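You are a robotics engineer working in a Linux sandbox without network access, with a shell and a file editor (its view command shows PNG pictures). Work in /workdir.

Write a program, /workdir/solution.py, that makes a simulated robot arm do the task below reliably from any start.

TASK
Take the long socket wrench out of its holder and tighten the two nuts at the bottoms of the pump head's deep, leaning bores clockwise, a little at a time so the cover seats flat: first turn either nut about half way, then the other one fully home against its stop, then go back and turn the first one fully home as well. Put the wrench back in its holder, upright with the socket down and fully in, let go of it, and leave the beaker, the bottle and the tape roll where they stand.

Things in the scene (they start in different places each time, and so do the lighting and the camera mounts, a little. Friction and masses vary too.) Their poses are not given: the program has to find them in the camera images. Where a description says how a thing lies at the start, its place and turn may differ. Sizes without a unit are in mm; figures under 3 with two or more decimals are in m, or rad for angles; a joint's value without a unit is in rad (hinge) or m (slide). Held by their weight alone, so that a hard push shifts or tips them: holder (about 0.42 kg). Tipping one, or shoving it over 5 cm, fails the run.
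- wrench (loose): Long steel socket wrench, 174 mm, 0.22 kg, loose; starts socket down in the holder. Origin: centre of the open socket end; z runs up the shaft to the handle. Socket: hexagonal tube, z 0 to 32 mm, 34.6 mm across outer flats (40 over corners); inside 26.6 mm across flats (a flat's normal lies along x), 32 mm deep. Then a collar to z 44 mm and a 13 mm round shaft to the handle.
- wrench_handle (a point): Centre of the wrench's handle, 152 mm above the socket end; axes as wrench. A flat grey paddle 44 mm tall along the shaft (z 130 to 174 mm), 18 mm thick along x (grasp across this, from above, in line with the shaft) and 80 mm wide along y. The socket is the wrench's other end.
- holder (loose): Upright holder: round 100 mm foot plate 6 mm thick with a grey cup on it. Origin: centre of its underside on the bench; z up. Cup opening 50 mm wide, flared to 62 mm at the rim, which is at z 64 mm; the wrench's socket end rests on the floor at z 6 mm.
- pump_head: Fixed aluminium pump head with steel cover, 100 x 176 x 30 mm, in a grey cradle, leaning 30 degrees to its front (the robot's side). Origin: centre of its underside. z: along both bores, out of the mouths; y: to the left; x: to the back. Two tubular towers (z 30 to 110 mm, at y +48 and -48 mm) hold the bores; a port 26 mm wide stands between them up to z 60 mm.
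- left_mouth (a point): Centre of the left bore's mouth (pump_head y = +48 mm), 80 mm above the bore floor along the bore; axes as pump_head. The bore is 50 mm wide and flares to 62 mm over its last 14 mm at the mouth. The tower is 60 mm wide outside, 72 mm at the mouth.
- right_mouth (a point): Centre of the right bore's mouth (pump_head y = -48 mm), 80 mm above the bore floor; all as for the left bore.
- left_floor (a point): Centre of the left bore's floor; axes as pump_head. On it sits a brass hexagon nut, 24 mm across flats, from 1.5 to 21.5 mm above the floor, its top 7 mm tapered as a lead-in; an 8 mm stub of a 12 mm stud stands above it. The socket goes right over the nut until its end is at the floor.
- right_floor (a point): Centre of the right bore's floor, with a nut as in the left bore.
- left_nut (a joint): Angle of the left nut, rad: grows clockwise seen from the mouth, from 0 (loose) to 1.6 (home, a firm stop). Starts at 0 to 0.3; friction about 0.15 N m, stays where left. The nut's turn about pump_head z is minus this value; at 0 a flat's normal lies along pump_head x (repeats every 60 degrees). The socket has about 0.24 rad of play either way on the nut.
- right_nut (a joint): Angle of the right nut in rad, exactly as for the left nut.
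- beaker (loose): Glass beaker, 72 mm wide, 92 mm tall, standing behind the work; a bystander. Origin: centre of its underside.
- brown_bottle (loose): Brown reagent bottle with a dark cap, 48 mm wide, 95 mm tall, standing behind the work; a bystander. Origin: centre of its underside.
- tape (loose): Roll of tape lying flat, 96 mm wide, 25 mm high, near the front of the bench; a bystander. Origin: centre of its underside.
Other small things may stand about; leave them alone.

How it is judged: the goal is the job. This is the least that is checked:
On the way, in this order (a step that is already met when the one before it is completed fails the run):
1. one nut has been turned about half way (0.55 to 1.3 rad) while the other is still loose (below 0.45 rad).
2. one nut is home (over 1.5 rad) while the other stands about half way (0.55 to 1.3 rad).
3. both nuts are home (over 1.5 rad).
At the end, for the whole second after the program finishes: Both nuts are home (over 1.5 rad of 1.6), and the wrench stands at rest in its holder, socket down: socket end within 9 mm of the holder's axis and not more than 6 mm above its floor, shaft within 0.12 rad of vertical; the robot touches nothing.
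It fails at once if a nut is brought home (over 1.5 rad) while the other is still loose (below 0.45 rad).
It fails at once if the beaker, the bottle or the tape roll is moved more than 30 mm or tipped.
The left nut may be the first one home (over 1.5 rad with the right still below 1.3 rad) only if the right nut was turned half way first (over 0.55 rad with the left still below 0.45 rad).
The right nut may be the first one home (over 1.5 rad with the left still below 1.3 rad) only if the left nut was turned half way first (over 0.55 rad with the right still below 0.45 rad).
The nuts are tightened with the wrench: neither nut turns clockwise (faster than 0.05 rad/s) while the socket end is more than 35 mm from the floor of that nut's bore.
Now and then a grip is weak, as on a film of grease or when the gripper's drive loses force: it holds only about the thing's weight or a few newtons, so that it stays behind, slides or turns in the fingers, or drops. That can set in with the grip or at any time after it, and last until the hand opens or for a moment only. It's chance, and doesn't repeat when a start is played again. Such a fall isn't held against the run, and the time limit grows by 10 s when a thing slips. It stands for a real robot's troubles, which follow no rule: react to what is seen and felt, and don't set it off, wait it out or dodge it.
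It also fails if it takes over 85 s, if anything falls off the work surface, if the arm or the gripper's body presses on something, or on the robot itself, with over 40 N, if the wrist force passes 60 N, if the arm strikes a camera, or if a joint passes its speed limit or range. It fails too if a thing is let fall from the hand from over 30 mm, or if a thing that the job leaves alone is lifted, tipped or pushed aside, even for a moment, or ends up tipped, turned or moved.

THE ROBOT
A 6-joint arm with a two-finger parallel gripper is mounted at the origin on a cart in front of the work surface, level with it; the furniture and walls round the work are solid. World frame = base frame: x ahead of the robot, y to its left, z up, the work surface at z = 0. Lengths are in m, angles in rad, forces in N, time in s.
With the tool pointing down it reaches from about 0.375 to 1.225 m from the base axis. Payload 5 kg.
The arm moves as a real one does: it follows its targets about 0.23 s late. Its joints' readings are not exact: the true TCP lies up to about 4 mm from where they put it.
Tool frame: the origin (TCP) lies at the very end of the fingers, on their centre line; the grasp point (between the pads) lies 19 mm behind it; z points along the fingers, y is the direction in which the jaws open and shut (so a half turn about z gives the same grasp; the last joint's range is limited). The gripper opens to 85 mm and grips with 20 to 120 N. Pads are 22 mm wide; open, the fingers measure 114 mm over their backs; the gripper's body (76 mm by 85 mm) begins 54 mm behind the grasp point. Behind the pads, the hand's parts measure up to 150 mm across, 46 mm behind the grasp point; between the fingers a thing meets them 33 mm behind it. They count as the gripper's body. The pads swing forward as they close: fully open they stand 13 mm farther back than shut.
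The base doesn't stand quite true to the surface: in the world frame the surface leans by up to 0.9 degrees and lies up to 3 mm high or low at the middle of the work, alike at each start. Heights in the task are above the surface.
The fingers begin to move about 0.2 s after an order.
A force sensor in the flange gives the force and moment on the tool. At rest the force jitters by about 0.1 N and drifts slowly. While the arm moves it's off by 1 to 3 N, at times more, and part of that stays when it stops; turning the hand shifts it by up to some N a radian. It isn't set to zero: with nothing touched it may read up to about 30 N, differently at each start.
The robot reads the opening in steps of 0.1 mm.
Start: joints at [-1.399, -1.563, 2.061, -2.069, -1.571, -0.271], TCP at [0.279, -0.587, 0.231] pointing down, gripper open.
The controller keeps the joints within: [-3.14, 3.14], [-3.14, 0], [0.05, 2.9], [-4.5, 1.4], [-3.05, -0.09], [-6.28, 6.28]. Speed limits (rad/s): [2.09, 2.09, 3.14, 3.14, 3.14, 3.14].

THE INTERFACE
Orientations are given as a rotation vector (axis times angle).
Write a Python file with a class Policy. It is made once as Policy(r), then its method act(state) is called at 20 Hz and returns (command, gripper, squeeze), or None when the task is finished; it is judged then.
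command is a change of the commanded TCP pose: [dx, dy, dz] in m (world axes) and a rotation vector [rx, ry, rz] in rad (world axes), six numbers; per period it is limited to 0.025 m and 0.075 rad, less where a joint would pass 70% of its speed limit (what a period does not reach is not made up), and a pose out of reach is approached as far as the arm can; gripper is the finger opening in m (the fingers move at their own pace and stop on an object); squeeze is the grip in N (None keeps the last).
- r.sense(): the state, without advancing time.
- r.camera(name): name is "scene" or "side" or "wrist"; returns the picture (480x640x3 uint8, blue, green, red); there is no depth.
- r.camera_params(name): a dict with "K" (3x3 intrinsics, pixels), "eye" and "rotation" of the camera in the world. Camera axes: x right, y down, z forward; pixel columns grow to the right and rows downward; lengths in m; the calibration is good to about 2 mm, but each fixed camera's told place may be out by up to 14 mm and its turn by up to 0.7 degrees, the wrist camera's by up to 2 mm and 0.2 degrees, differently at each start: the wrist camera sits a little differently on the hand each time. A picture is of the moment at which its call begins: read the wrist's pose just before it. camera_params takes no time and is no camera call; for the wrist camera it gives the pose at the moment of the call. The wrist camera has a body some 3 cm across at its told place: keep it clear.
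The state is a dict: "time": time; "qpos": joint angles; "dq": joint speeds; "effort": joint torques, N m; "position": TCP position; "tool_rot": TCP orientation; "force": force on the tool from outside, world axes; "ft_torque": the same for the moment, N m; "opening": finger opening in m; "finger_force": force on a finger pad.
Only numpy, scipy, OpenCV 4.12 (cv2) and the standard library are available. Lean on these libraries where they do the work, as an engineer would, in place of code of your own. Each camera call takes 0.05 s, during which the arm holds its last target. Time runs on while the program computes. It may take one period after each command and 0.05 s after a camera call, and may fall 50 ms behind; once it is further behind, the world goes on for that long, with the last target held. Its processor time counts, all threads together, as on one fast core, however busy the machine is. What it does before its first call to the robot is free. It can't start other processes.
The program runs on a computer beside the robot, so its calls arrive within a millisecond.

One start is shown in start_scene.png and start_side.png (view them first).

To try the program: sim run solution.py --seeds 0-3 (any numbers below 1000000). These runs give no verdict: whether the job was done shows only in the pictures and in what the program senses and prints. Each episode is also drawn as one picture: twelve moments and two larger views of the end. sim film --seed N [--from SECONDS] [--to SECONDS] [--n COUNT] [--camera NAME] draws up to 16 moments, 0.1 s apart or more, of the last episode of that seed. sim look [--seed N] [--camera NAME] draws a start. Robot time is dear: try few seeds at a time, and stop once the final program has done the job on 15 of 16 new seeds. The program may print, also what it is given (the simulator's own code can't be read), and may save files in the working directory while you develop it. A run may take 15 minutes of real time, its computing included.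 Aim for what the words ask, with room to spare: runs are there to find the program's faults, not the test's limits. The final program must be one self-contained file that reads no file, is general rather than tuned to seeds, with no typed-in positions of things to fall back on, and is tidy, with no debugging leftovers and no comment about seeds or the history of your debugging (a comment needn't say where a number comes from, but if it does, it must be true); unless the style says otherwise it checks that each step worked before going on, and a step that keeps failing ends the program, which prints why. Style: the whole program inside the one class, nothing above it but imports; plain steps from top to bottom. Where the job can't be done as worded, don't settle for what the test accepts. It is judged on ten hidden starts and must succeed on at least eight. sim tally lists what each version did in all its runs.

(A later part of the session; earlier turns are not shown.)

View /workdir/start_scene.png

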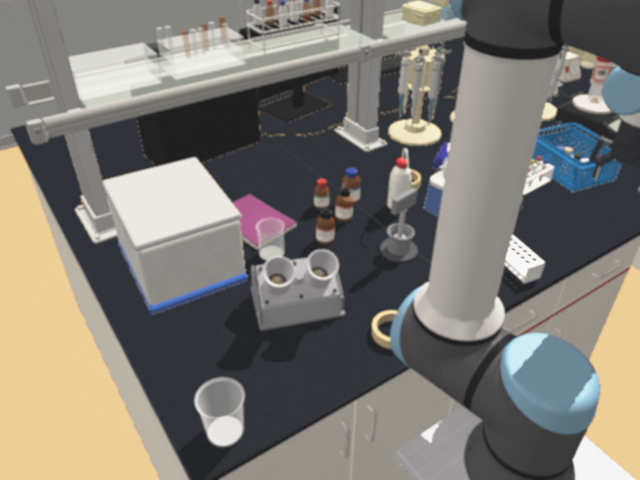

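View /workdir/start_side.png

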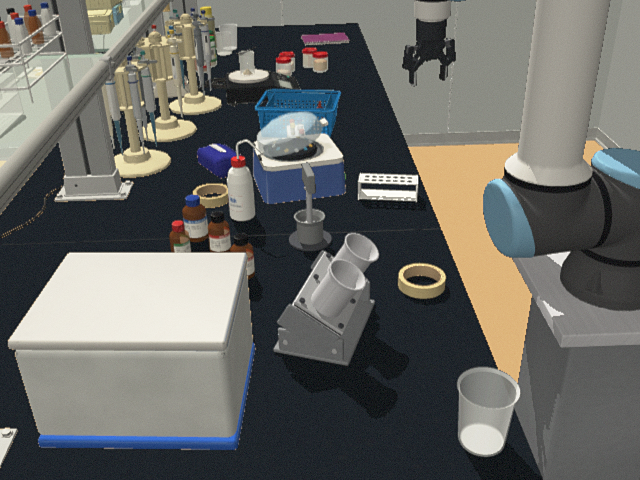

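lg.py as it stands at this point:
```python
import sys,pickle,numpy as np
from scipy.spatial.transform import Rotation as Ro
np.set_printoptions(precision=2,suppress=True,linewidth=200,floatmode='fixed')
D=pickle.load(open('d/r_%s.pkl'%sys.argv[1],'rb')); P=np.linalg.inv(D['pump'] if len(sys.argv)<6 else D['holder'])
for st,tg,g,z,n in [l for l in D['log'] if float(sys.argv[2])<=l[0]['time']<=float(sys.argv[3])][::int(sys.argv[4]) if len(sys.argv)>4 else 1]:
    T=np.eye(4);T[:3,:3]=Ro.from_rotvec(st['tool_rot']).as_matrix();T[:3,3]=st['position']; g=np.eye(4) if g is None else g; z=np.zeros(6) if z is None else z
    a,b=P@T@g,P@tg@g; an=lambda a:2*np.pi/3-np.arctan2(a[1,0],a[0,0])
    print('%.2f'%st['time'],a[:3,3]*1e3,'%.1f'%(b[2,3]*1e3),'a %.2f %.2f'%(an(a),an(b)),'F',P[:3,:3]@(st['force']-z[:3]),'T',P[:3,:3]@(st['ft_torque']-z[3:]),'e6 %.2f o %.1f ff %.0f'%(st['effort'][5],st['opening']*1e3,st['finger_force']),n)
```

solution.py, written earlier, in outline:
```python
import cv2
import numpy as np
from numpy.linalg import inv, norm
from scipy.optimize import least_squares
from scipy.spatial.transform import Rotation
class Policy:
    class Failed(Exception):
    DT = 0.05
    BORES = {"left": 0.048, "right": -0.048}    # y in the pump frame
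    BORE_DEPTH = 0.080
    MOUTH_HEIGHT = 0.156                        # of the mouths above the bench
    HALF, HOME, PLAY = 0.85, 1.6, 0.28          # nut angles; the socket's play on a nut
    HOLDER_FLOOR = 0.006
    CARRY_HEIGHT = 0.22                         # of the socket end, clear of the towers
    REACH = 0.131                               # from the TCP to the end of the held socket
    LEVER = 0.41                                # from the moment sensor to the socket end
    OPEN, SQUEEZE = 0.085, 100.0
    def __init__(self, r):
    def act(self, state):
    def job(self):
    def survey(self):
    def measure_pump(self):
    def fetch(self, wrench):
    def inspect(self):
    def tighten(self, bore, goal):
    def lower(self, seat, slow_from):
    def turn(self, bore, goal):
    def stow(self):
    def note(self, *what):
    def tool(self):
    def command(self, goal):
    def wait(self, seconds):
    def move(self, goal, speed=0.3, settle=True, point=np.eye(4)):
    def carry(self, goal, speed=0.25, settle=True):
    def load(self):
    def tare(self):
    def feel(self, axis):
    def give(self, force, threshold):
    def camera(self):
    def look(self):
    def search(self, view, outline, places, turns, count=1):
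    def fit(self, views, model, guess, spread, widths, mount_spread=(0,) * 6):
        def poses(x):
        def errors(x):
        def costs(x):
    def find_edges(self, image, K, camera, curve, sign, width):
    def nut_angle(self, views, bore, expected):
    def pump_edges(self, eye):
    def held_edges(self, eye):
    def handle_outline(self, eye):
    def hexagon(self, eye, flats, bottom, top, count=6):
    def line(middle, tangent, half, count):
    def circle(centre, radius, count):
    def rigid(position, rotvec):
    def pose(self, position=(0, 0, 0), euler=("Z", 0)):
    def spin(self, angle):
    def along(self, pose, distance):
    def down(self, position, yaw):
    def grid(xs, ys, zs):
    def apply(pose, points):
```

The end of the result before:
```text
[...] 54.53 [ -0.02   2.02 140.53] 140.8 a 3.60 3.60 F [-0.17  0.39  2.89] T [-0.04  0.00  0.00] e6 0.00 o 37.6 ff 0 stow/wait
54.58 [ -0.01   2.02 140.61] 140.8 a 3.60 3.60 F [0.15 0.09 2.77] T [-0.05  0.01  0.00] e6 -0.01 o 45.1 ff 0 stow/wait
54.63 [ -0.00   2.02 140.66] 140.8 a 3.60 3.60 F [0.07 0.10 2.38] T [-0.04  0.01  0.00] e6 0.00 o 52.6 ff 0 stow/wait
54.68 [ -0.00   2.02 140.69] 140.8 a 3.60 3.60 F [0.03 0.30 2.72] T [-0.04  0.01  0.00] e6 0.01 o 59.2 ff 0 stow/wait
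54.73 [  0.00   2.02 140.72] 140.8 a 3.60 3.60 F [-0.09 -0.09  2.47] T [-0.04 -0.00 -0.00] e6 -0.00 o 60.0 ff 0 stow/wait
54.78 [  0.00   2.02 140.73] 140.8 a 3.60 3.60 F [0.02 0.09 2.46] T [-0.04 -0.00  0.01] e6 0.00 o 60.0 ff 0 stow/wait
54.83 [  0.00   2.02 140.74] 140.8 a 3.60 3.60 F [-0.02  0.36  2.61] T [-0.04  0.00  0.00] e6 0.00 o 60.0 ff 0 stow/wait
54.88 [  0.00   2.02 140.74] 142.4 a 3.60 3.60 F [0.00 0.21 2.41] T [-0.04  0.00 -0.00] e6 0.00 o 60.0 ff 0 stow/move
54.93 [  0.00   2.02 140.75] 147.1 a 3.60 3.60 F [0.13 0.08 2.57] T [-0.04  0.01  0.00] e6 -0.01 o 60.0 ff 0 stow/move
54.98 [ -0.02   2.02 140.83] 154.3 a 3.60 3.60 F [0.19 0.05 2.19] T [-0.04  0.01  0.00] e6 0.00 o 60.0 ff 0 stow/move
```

```bash
cd /workdir; cat > sh.py <<'E'
import pickle,numpy as np,cv2,sys
from numpy.linalg import inv
from solution import Policy
P=Policy.__new__(Policy)
def dots(v,T,m,im,sc,col=(0,0,255)):
    for u in P.project(v['K'],v['camera'],P.apply(T,m[:,:3])): cv2.circle(im,tuple(int(x) for x in np.round(((u+.5)*sc-.5)*16)),14,col,-1,cv2.LINE_AA,4)
def load(t): return pickle.load(open(f'd/r_{t}.pkl','rb'))
def full(v):
    b,g,r=cv2.split(cv2.GaussianBlur(v['picture'].astype(np.float32),(0,0),.7)); v['grey']=(b+g+r)/3; v['brass']=300*(r-b)/(r+b+40); return v
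if __name__=='__main__':
    I=[]
    for a in sys.argv[1:]:
        t,i=a.split(':'); D=load(t); v=D['views'][int(i)]; im=cv2.resize(v['picture'],None,fx=2,fy=2)
        g=[l[2] for l in D['log'] if l[0]['time']>v['t']+.1][0]
        if g is not None:
            W=v['tool']@g; dots(v,W,P.held_edges((inv(W)@v['camera'])[:3,3])[0][2],im,2)
        I.append(im[:,200:1100])
    cv2.imwrite('m.png',np.hstack(I))
E
python3 sh.py 246981:4 274993:4; python3 lg.py 246981 18 19 | cut -c1-140;  python3 lg.py 246981 12 14.5 1 h | cut -c1-140
```

View /workdir/m.png

```text
18.03 [-0.20 48.02 13.61] -1.0 a 0.03 0.03 F [0.02 0.25 0.58] T [-0.00 -0.01 -0.00] e6 0.23 o 16.9 ff 99 tighten/lower
18.08 [-0.14 47.99 11.82] -5.0 a 0.03 0.03 F [-0.74  0.17  0.57] T [-0.02 -0.02 -0.01] e6 0.17 o 16.9 ff 99 tighten/lower
18.13 [-0.12 47.97  9.34] -9.0 a 0.03 0.03 F [-0.31 -0.49 -0.15] T [-0.01 -0.01 -0.01] e6 0.11 o 16.9 ff 99 tighten/lower
18.18 [-0.13 47.95  6.35] -13.0 a 0.03 0.03 F [ 0.04  0.11 -0.35] T [-0.01 -0.01 -0.00] e6 0.07 o 16.9 ff 99 tighten/lower
18.23 [-0.15 47.94  3.02] -17.0 a 0.03 0.03 F [0.71 0.51 0.28] T [-0.03 -0.00 -0.00] e6 0.04 o 16.9 ff 99 tighten/lower
18.28 [-0.16 47.94 -0.55] -21.0 a 0.03 0.03 F [ 0.20  0.64 -0.20] T [-0.02 -0.01 -0.01] e6 0.02 o 16.9 ff 99 tighten/lower
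18.33 [-0.16 47.93 -4.26] -25.0 a 0.03 0.03 F [ 0.49  0.56 -0.11] T [-0.02 -0.00 -0.00] e6 0.01 o 16.9 ff 99 tighten/lower
18.38 [-0.17 47.93 -8.09] -29.0 a 0.03 0.03 F [-0.21  0.31  0.40] T [ 0.02 -0.04 -0.00] e6 -0.00 o 16.9 ff 99 tighten/lower
18.43 [  0.12  47.97 -11.84] -32.1 a 0.03 0.03 F [3.21 2.71 3.91] T [ 0.88 -1.48 -0.01] e6 -0.01 o 16.9 ff 99 tighten/lower
18.48 [  0.81  48.00 -15.44] -36.1 a 0.03 0.03 F [4.97 3.16 1.72] T [ 1.11 -2.26  0.00] e6 -0.02 o 16.9 ff 99 tighten/lower
18.53 [  2.28  47.83 -18.53] -32.7 a 0.03 0.03 F [ 4.45 12.29 62.10] T [ 4.00 -0.29 -0.28] e6 -0.23 o 16.9 ff 107 tighten/lower
18.58 [  2.27  47.68 -22.24] -36.6 a 0.03 0.03 F [4.67 1.95 1.94] T [ 0.96 -1.99  0.01] e6 -0.02 o 16.9 ff 100 tighten/lower
18.63 [  1.25  48.08 -26.21] -39.9 a 0.03 0.03 F [6.39 3.76 0.46] T [ 1.52 -2.80  0.01] e6 -0.21 o 16.9 ff 100 tighten/lower
18.68 [  1.10  48.30 -28.79] -42.7 a 0.03 0.03 F [6.99 3.68 1.57] T [ 1.56 -2.74  0.01] e6 -0.01 o 16.9 ff 100 tighten/lower
18.73 [  1.18  48.40 -31.11] -45.0 a 0.03 0.03 F [6.21 4.04 2.28] T [ 1.44 -2.58  0.01] e6 0.03 o 16.9 ff 100 tighten/lower
18.78 [  1.28  48.50 -33.57] -47.0 a 0.03 0.03 F [6.12 4.39 1.44] T [ 1.35 -2.43 -0.01] e6 0.00 o 16.9 ff 100 tighten/lower
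18.83 [  1.36  48.59 -36.13] -48.7 a 0.03 0.03 F [5.79 4.35 1.57] T [ 1.25 -2.28  0.00] e6 -0.02 o 16.9 ff 100 tighten/lower
18.88 [  1.43  48.70 -38.67] -50.1 a 0.03 0.03 F [5.37 3.04 1.38] T [ 1.20 -2.13 -0.00] e6 -0.04 o 16.9 ff 100 tighten/lower
18.93 [  1.49  48.81 -41.10] -51.3 a 0.03 0.03 F [5.51 2.93 1.32] T [ 1.10 -1.97  0.00] e6 -0.06 o 16.9 ff 100 tighten/lower
18.98 [  1.57  48.91 -43.33] -52.3 a 0.03 0.03 F [4.54 3.22 0.54] T [ 1.03 -1.83  0.01] e6 -0.06 o 16.9 ff 100 tighten/lower
12.03 [ -1.24  -1.09 141.33] 137.3 a 3.60 3.60 F [ 3.54 12.87 -3.12] T [-0.56  0.27  0.52] e6 0.01 o 50.0 ff 0 fetch/move/wait
12.08 [ -1.24  -1.09 139.91] 137.3 a 3.60 3.60 F [ 3.46 13.08 -3.78] T [-0.57  0.28  0.51] e6 0.01 o 50.0 ff 0 fetch/move
12.13 [ -1.24  -1.08 138.99] 137.3 a 3.60 3.60 F [ 3.90 13.38 -3.00] T [-0.56  0.28  0.51] e6 0.01 o 50.0 ff 0 fetch/move
12.18 [ -1.23  -1.08 138.40] 137.3 a 3.60 3.60 F [ 3.67 13.22 -3.16] T [-0.56  0.28  0.51] e6 0.00 o 50.0 ff 0 fetch/move
12.23 [ -1.22  -1.08 138.02] 137.3 a 3.60 3.60 F [ 3.36 13.09 -3.29] T [-0.56  0.28  0.51] e6 -0.00 o 50.0 ff 0 fetch/move
12.28 [ -1.23  -1.08 137.77] 137.3 a 3.60 3.60 F [ 3.63 13.16 -3.04] T [-0.56  0.28  0.51] e6 0.01 o 50.0 ff 0 fetch/wait
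12.33 [ -1.22  -1.08 137.61] 137.3 a 3.60 3.60 F [ 3.65 13.20 -3.06] T [-0.56  0.28  0.51] e6 0.01 o 50.0 ff 0 fetch/wait
12.38 [ -1.22  -1.07 137.51] 137.3 a 3.60 3.60 F [ 3.57 13.20 -3.33] T [-0.55  0.28  0.51] e6 0.00 o 50.0 ff 0 fetch/wait
12.43 [ -1.22  -1.08 137.44] 137.3 a 3.60 3.60 F [ 3.49 13.03 -2.97] T [-0.56  0.27  0.51] e6 0.00 o 50.0 ff 0 fetch/wait
12.48 [ -1.21  -1.08 137.40] 137.3 a 3.60 3.60 F [ 3.56 13.40 -3.05] T [-0.56  0.27  0.51] e6 0.00 o 50.0 ff 0 fetch/wait
12.53 [ -1.21  -1.07 137.38] 137.3 a 3.60 3.60 F [ 3.73 13.33 -3.24] T [-0.56  0.27  0.51] e6 0.01 o 44.2 ff 0 fetch/wait
12.58 [ -1.21  -1.07 137.36] 137.3 a 3.60 3.60 F [ 3.59 13.50 -3.15] T [-0.57  0.27  0.51] e6 -0.00 o 36.8 ff 0 fetch/wait
12.63 [ -1.21  -1.07 137.35] 137.3 a 3.60 3.60 F [ 3.56 13.26 -3.13] T [-0.56  0.28  0.52] e6 0.00 o 29.2 ff 0 fetch/wait
12.68 [ -1.21  -1.08 137.34] 137.3 a 3.60 3.60 F [ 3.68 13.33 -3.08] T [-0.57  0.27  0.52] e6 -0.00 o 21.7 ff 0 fetch/wait
12.73 [ -1.00  -1.07 137.56] 137.3 a 3.60 3.60 F [ 5.12 13.64 -3.43] T [-0.53 -0.09  0.52] e6 0.01 o 16.9 ff 101 fetch/wait
12.78 [ -1.00  -1.07 137.55] 137.3 a 3.60 3.60 F [ 3.55 13.76 -0.52] T [-0.54  0.17  0.52] e6 -0.01 o 16.9 ff 101 fetch/wait
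12.83 [ -1.01  -1.07 137.55] 137.3 a 3.60 3.60 F [ 3.75 13.45 -0.84] T [-0.55  0.18  0.52] e6 -0.00 o 16.9 ff 101 fetch/wait
12.88 [ -1.00  -1.07 137.55] 137.3 a 3.60 3.60 F [ 3.59 13.44 -0.68] T [-0.55  0.18  0.52] e6 0.00 o 16.9 ff 101 fetch/wait
12.93 [ -1.00  -1.06 137.55] 137.3 a 3.60 3.60 F [ 3.73 13.64 -0.78] T [-0.54  0.18  0.52] e6 0.00 o 16.9 ff 101 fetch/wait
12.98 [-0.94 -1.06  6.55] 8.1 a 5.17 5.17 F [ 3.87 13.61 -0.58] T [-0.55  0.18  0.52] e6 0.00 o 16.9 ff 101 fetch/carry/move
13.03 [-0.94 -1.06  6.55] 13.1 a 5.17 5.17 F [ 3.73 13.63 -0.78] T [-0.55  0.18  0.52] e6 -0.00 o 16.9 ff 101 fetch/carry/move
13.08 [-0.99 -1.06  6.61] 21.1 a 5.17 5.17 F [ 4.08 13.31 -4.04] T [-0.55  0.08  0.52] e6 0.01 o 16.9 ff 101 fetch/carry/move
13.13 [-1.41 -1.09  6.96] 31.5 a 5.17 5.17 F [ 3.48 13.84 -6.54] T [-0.57  0.28  0.52] e6 0.00 o 16.9 ff 101 fetch/carry/move
13.18 [-1.68 -1.11  8.51] 44.0 a 5.17 5.17 F [ 3.62 13.42 -7.31] T [-0.57  0.29  0.52] e6 0.00 o 16.9 ff 101 fetch/carry/move
13.23 [-1.81 -1.12 11.80] 58.3 a 5.17 5.17 F [ 4.04 12.66 -7.24] T [-0.56  0.27  0.51] e6 0.00 o 16.9 ff 101 fetch/carry/move
13.28 [-1.83 -1.13 17.08] 73.9 a 5.17 5.17 F [ 3.88 12.82 -8.15] T [-0.56  0.28  0.52] e6 -0.00 o 16.9 ff 101 fetch/carry/move
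13.33 [-1.74 -1.12 24.43] 90.5 a 5.17 5.17 F [ 4.63 14.32 -7.98] T [-0.55  0.27  0.51] e6 0.00 o 16.9 ff 101 fetch/carry/move
13.38 [-1.56 -1.11 33.81] 107.7 a 5.17 5.17 F [ 4.16 13.82 -7.78] T [-0.57  0.28  0.53] e6 0.00 o 16.9 ff 101 fetch/carry/move
13.43 [-1.31 -1.10 45.02] 125.0 a 5.17 5.17 F [ 4.24 13.72 -7.47] T [-0.56  0.28  0.52] e6 -0.00 o 16.9 ff 101 fetch/carry/move
13.48 [-1.01 -1.08 57.86] 142.2 a 5.17 5.17 F [ 3.49 12.68 -7.42] T [-0.55  0.28  0.52] e6 0.00 o 16.9 ff 101 fetch/carry/move
13.53 [-0.70 -1.07 72.02] 158.7 a 5.17 5.17 F [ 3.22 11.96 -6.45] T [-0.54  0.27  0.50] e6 0.00 o 16.9 ff 101 fetch/carry/move
13.58 [-0.39 -1.05 87.19] 174.4 a 5.17 5.17 F [ 5.57 13.35 -7.11] T [-0.56  0.28  0.52] e6 0.01 o 16.9 ff 101 fetch/carry/move
13.63 [ -0.13  -1.03 103.03] 188.6 a 5.17 5.17 F [ 3.33 13.51 -6.53] T [-0.56  0.27  0.53] e6 0.01 o 16.9 ff 101 fetch/carry/move
13.68 [  0.10  -1.02 119.19] 201.2 a 5.17 5.17 F [ 2.23 12.66 -5.81] T [-0.56  0.28  0.53] e6 0.01 o 16.9 ff 101 fetch/carry/move
13.73 [  0.25  -1.00 135.28] 211.6 a 5.17 5.17 F [ 3.15 11.54 -5.23] T [-0.55  0.27  0.52] e6 0.00 o 16.9 ff 101 fetch/carry/move
13.78 [  0.34  -1.00 150.95] 219.5 a 5.17 5.17 F [ 3.39 12.18 -5.09] T [-0.57  0.27  0.53] e6 -0.00 o 16.9 ff 101 fetch/carry/move
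13.83 [  0.36  -1.00 165.81] 224.6 a 5.17 5.17 F [ 4.10 12.91 -4.30] T [-0.55  0.28  0.52] e6 0.00 o 16.9 ff 101 fetch/carry/move
13.88 [  0.30  -1.00 179.45] 226.3 a 5.17 5.17 F [ 4.58 12.59 -2.27] T [-0.55  0.28  0.52] e6 0.00 o 16.9 ff 101 fetch/carry/move
13.93 [  0.19  -1.00 191.52] 226.3 a 5.17 5.17 F [ 3.43 14.82 -3.14] T [-0.56  0.29  0.53] e6 -0.01 o 16.9 ff 101 inspect/carry/move
13.98 [  0.05  -1.01 201.62] 226.3 a 5.17 5.18 F [ 3.85 14.00 -4.34] T [-0.56  0.28  0.52] e6 0.01 o 16.9 ff 101 inspect/carry/move
14.03 [ -0.14  -1.03 209.45] 226.3 a 5.17 5.20 F [ 4.33 13.59 -4.05] T [-0.54  0.27  0.52] e6 0.06 o 16.9 ff 101 inspect/carry/move
14.08 [ -0.41  -1.22 215.05] 226.3 a 5.17 5.22 F [ 5.14 13.45 -4.57] T [-0.52  0.26  0.52] e6 0.34 o 16.9 ff 101 inspect/carry/move
14.13 [ -0.79  -1.78 218.85] 226.2 a 5.18 -1.04 F [ 5.11 13.69 -4.70] T [-0.50  0.24  0.52] e6 0.46 o 16.9 ff 101 inspect/carry/move
14.18 [ -1.26  -2.82 221.36] 226.2 a 5.18 -1.01 F [ 4.44 13.97 -5.33] T [-0.47  0.24  0.51] e6 0.57 o 16.9 ff 101 inspect/carry/move
14.23 [ -1.81  -4.50 223.01] 226.1 a 5.19 -0.97 F [ 5.64 14.08 -5.41] T [-0.48  0.26  0.53] e6 0.63 o 16.9 ff 101 inspect/carry/move
14.28 [ -2.57  -6.88 224.06] 226.1 a 5.21 -0.93 F [ 4.36 13.50 -4.55] T [-0.49  0.25  0.53] e6 0.67 o 16.9 ff 101 inspect/carry/move
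14.33 [ -3.50 -10.01 224.66] 226.0 a 5.23 -0.89 F [ 3.79 13.43 -5.66] T [-0.49  0.28  0.52] e6 0.68 o 16.9 ff 101 inspect/carry/move
14.38 [ -4.51 -13.88 225.11] 225.9 a -1.03 -0.84 F [ 3.88 14.14 -5.09] T [-0.51  0.28  0.53] e6 0.65 o 16.9 ff 101 inspect/carry/move
14.43 [ -5.67 -18.49 225.42] 225.8 a -1.00 -0.79 F [ 5.06 14.62 -6.65] T [-0.54  0.30  0.51] e6 0.63 o 16.9 ff 101 inspect/carry/move
14.48 [ -7.01 -23.81 225.60] 225.8 a -0.97 -0.73 F [ 4.44 15.57 -5.05] T [-0.55  0.33  0.50] e6 0.59 o 16.9 ff 101 inspect/carry/move
```

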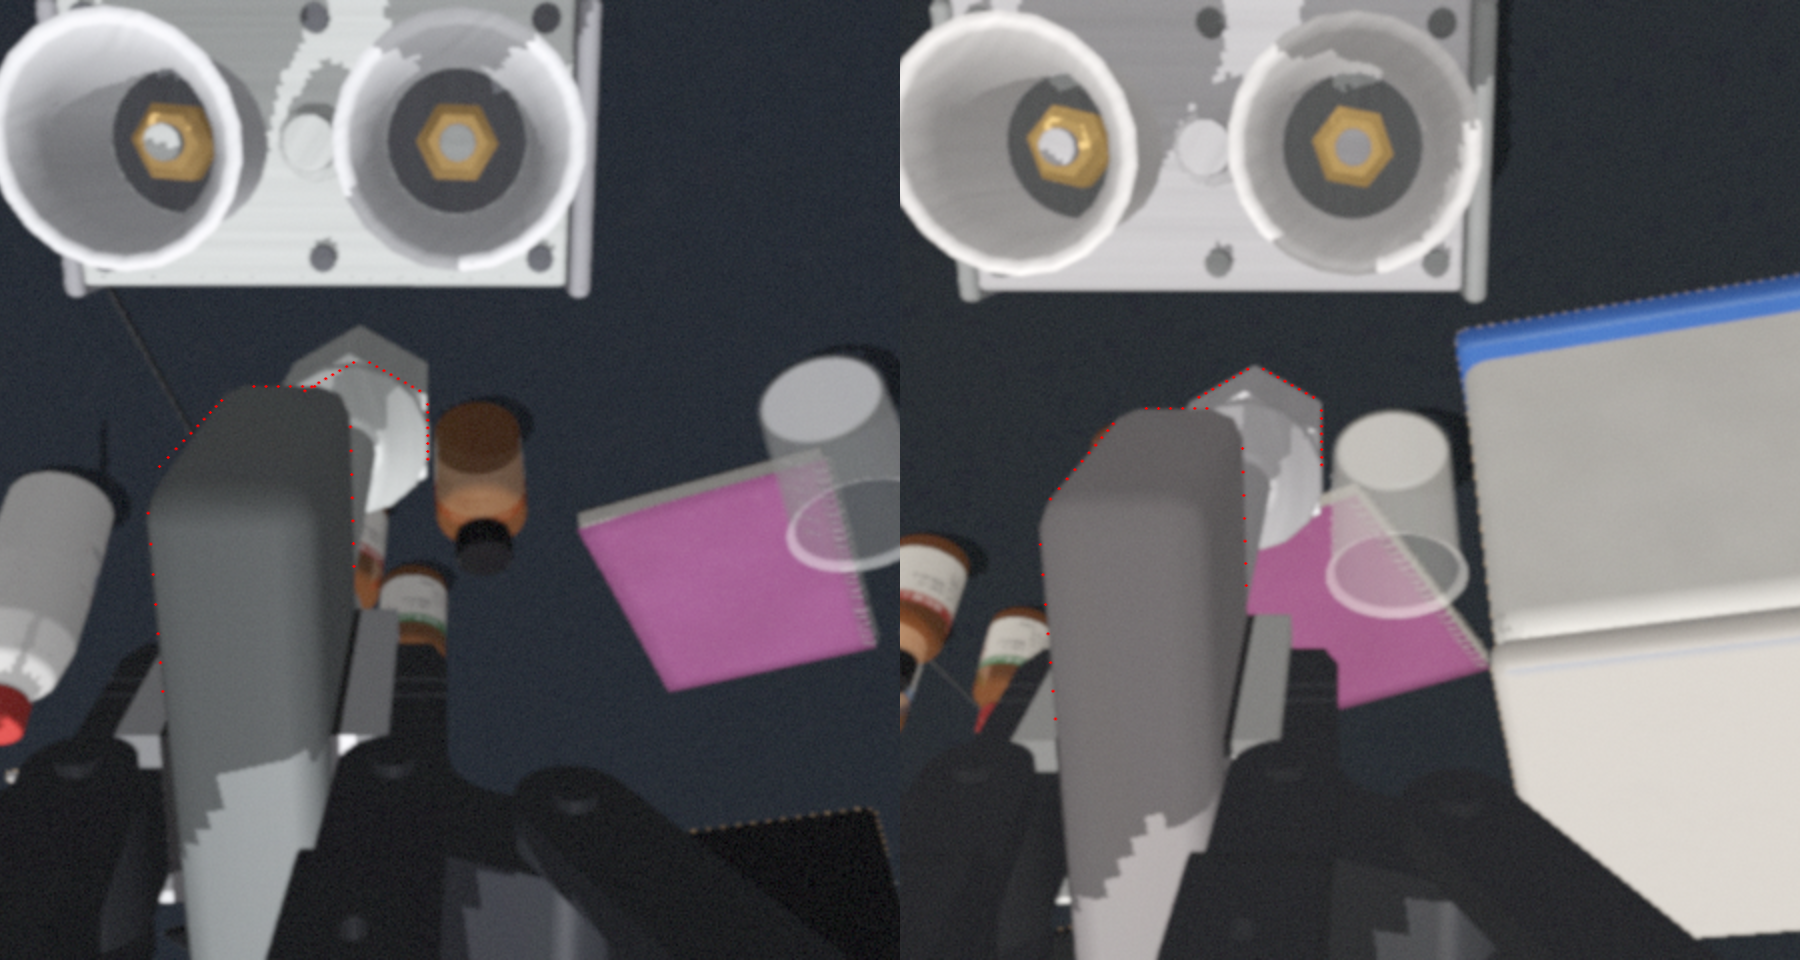

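```bash
cd /workdir; python3 lg.py 246981 14.4 17 1 | cut -c1-140
```

```bash
cd /workdir; sim film --seed 12 --from 13 --to 16.6 --n 16 --camera wrist
```

```text
14.43 [ 82.27 300.65  29.77] 30.9 a 5.04 -1.00 F [-1.88 15.34 -6.69] T [-0.25  0.18  0.75] e6 0.63 o 16.9 ff 101 inspect/carry/move
14.48 [ 82.22 295.17  30.03] 31.0 a 5.08 -0.94 F [-1.76 16.13 -4.91] T [-0.27  0.21  0.74] e6 0.59 o 16.9 ff 101 inspect/carry/move
14.53 [ 82.13 288.99  30.23] 31.1 a 5.12 -0.88 F [-1.34 16.18 -5.79] T [-0.31  0.24  0.76] e6 0.57 o 16.9 ff 101 inspect/carry/move
14.58 [ 82.00 282.17  30.41] 31.2 a 5.17 -0.82 F [-1.84 15.98 -5.97] T [-0.35  0.25  0.78] e6 0.52 o 16.9 ff 101 inspect/carry/move
14.63 [ 81.85 274.74  30.57] 31.3 a 5.22 -0.75 F [-2.44 16.34 -5.22] T [-0.38  0.29  0.80] e6 0.48 o 16.9 ff 101 inspect/carry/move
14.68 [ 81.67 266.76  30.72] 31.5 a -1.01 -0.68 F [-3.29 16.19 -5.78] T [-0.42  0.32  0.78] e6 0.44 o 16.9 ff 101 inspect/carry/move
14.73 [ 81.47 258.28  30.88] 31.6 a -0.95 -0.62 F [-1.57 16.31 -5.62] T [-0.45  0.37  0.79] e6 0.40 o 16.9 ff 101 inspect/carry/move
14.78 [ 81.24 249.35  31.02] 31.7 a -0.89 -0.55 F [-2.78 14.72 -4.00] T [-0.50  0.40  0.80] e6 0.36 o 16.9 ff 101 inspect/carry/move
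14.83 [ 80.99 240.01  31.17] 31.9 a -0.83 -0.48 F [-0.97 15.69 -5.01] T [-0.54  0.45  0.80] e6 0.33 o 16.9 ff 101 inspect/carry/move
14.88 [ 80.73 230.34  31.32] 32.0 a -0.77 -0.41 F [-2.84 15.34 -3.59] T [-0.57  0.51  0.80] e6 0.27 o 16.9 ff 101 inspect/carry/move
14.93 [ 80.46 220.36  31.47] 32.2 a -0.70 -0.34 F [-1.99 15.09 -5.90] T [-0.60  0.56  0.78] e6 0.24 o 16.9 ff 101 inspect/carry/move
14.98 [ 80.15 210.14  31.62] 32.3 a -0.63 -0.28 F [-3.09 13.48 -6.37] T [-0.64  0.60  0.76] e6 0.20 o 16.9 ff 101 inspect/carry/move
15.03 [ 79.85 199.74  31.77] 32.4 a -0.57 -0.21 F [-2.27 13.59 -7.65] T [-0.67  0.67  0.75] e6 0.17 o 16.9 ff 101 inspect/carry/move
15.08 [ 79.53 189.20  31.91] 32.6 a -0.50 -0.15 F [-2.27 14.82 -5.80] T [-0.69  0.73  0.70] e6 0.13 o 16.9 ff 101 inspect/carry/move
15.13 [ 79.20 178.57  32.05] 32.7 a -0.43 -0.08 F [-2.36 16.26 -4.87] T [-0.73  0.79  0.69] e6 0.09 o 16.9 ff 101 inspect/carry/move
15.18 [ 78.86 167.90  32.18] 32.8 a -0.37 -0.02 F [-3.95 16.03 -5.74] T [-0.74  0.84  0.63] e6 0.06 o 16.9 ff 101 inspect/carry/move
15.23 [ 78.52 157.25  32.31] 33.0 a -0.30 0.04 F [-2.07 15.87 -6.59] T [-0.77  0.89  0.60] e6 0.02 o 16.9 ff 101 inspect/carry/move
15.28 [ 78.17 146.66  32.43] 33.1 a -0.23 0.10 F [-1.26 16.06 -6.95] T [-0.76  0.97  0.57] e6 -0.02 o 16.9 ff 101 inspect/carry/move
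15.33 [ 77.83 136.19  32.54] 33.2 a -0.17 0.15 F [-1.00 15.54 -5.61] T [-0.78  0.95  0.52] e6 -0.05 o 16.9 ff 100 inspect/carry/move
15.38 [ 77.48 125.89  32.64] 33.3 a -0.11 0.21 F [-1.14 16.21 -7.11] T [-0.80  1.07  0.47] e6 -0.11 o 16.9 ff 100 inspect/carry/move
15.43 [ 77.16 115.80  32.75] 33.4 a -0.05 0.26 F [-1.92 17.27 -7.32] T [-0.75  1.03  0.41] e6 -0.15 o 17.7 ff 31 inspect/carry/move
15.48 [ 76.85 105.98  32.85] 33.5 a 0.01 0.30 F [-5.24 15.37 -6.84] T [-1.51  2.33  0.58] e6 -0.20 o 16.9 ff 102 inspect/carry/move
15.53 [76.44 96.47 32.90] 33.6 a 0.07 0.34 F [-0.97 15.78 -6.31] T [-0.72  1.14  0.29] e6 -0.26 o 16.9 ff 99 inspect/carry/move
15.58 [76.14 87.33 32.99] 33.7 a 0.13 0.38 F [-0.35 15.91 -6.84] T [-0.77  1.25  0.26] e6 -0.32 o 16.9 ff 99 inspect/carry/move
15.63 [75.84 78.60 33.07] 33.8 a 0.18 0.42 F [-0.39 15.25 -5.40] T [-0.75  1.28  0.20] e6 -0.38 o 16.9 ff 99 inspect/carry/move
15.68 [75.54 70.35 33.14] 33.8 a 0.23 0.45 F [-0.19 14.82 -6.01] T [-0.74  1.32  0.16] e6 -0.46 o 16.9 ff 99 inspect/carry/move
15.73 [75.25 62.62 33.21] 33.9 a 0.28 0.48 F [-0.18 15.54 -5.80] T [-0.74  1.35  0.11] e6 -0.53 o 16.9 ff 99 inspect/carry/move
15.78 [74.98 55.46 33.28] 33.9 a 0.32 0.50 F [-1.35 15.86 -6.65] T [-0.71  1.37  0.06] e6 -0.61 o 16.9 ff 99 inspect/carry/move
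15.83 [74.72 48.92 33.35] 34.0 a 0.36 0.51 F [-1.99 14.36 -5.59] T [-0.68  1.39  0.01] e6 -0.69 o 16.9 ff 99 inspect/carry/move
15.88 [74.49 43.06 33.42] 34.0 a 0.39 0.52 F [-1.06 15.22 -6.46] T [-0.69  1.41 -0.02] e6 -0.78 o 16.9 ff 99 inspect/carry/move
15.93 [74.37 37.91 33.54] 34.0 a 0.42 0.52 F [-0.07 15.26 -5.99] T [-0.69  1.42 -0.06] e6 -0.86 o 16.9 ff 99 inspect/carry/move
15.98 [74.13 33.57 33.55] 34.0 a 0.45 0.52 F [ 0.05 16.20 -6.25] T [-0.67  1.44 -0.08] e6 -0.94 o 16.9 ff 99 inspect/carry/move/wait
16.03 [73.95 30.05 33.58] 34.0 a 0.47 0.52 F [ 0.37 15.71 -6.35] T [-0.66  1.46 -0.10] e6 -0.99 o 16.9 ff 99 inspect/carry/move/wait
16.08 [73.83 27.38 33.63] 34.0 a 0.49 0.52 F [ 0.13 16.06 -5.56] T [-0.64  1.46 -0.12] e6 -0.92 o 16.9 ff 99 inspect/carry/move/wait
16.13 [73.73 25.46 33.64] 34.0 a 0.50 0.52 F [-0.20 15.40 -6.22] T [-0.64  1.46 -0.13] e6 -0.71 o 16.9 ff 99 inspect/carry/move/wait
16.18 [73.68 24.15 33.66] 34.0 a 0.51 0.52 F [ 0.08 16.06 -6.21] T [-0.62  1.46 -0.15] e6 -0.52 o 16.9 ff 99 inspect/carry/move/wait
16.23 [73.66 23.26 33.70] 34.0 a 0.51 0.52 F [ 0.08 15.91 -6.11] T [-0.60  1.47 -0.13] e6 -0.36 o 16.9 ff 99 inspect/carry/move/wait
16.28 [73.65 22.67 33.73] 34.0 a 0.52 0.52 F [ 0.42 15.70 -6.13] T [-0.58  1.46 -0.14] e6 -0.24 o 16.9 ff 99 inspect/carry/move
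16.33 [73.64 22.29 33.74] 34.0 a 0.52 0.52 F [ 0.38 15.84 -6.03] T [-0.58  1.45 -0.15] e6 -0.16 o 16.9 ff 99 inspect/carry/move
16.38 [73.64 22.03 33.75] 34.0 a 0.52 0.52 F [ 0.51 15.82 -6.21] T [-0.58  1.46 -0.14] e6 -0.12 o 16.9 ff 99 inspect/carry/move
16.43 [73.63 21.87 33.75] 34.0 a 0.52 0.52 F [ 0.06 15.74 -6.08] T [-0.58  1.46 -0.15] e6 -0.07 o 16.9 ff 99 inspect/carry/move
16.48 [74.09 21.75 33.40] 33.3 a 0.52 0.51 F [ 0.05 16.08 -6.23] T [-0.58  1.45 -0.15] e6 -0.05 o 16.9 ff 99 tighten/carry/move
16.58 [74.09 21.64 33.40] 32.3 a 0.52 0.49 F [ 0.22 15.99 -6.27] T [-0.56  1.45 -0.15] e6 -0.10 o 16.9 ff 99 tighten/carry/move
16.63 [74.01 21.64 33.38] 30.7 a 0.52 0.45 F [ 0.31 16.02 -6.11] T [-0.58  1.41 -0.15] e6 -0.70 o 16.9 ff 99 tighten/carry/move
16.68 [73.52 21.78 33.28] 28.8 a 0.52 0.40 F [ 1.41 15.50 -6.22] T [-0.60  1.37 -0.14] e6 -1.49 o 16.9 ff 99 tighten/carry/move
16.73 [72.18 22.29 33.03] 26.6 a 0.51 0.34 F [ 1.31 15.37 -6.07] T [-0.61  1.31 -0.14] e6 -2.03 o 16.9 ff 99 tighten/carry/move
16.78 [69.53 23.22 32.37] 24.3 a 0.49 0.28 F [ 1.32 15.13 -5.81] T [-0.63  1.32 -0.13] e6 -2.23 o 16.9 ff 99 tighten/carry/move
16.83 [65.36 24.68 31.29] 22.0 a 0.46 0.22 F [ 0.92 15.80 -4.94] T [-0.61  1.31 -0.12] e6 -2.12 o 16.9 ff 99 tighten/carry/move
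16.88 [59.95 26.61 29.99] 19.8 a 0.43 0.16 F [ 0.51 14.84 -5.10] T [-0.60  1.32 -0.12] e6 -1.80 o 16.9 ff 99 tighten/carry/move
16.93 [53.45 28.95 28.43] 17.9 a 0.39 0.11 F [ 0.55 15.44 -6.39] T [-0.59  1.36 -0.08] e6 -1.30 o 16.9 ff 99 tighten/carry/move
16.98 [46.06 31.61 26.63] 16.4 a 0.34 0.07 F [-1.01 15.00 -5.20] T [-0.55  1.39 -0.06] e6 -0.69 o 16.9 ff 99 tighten/carry/move
```

```text
picture: /workdir/pics/part_1_12.png
```

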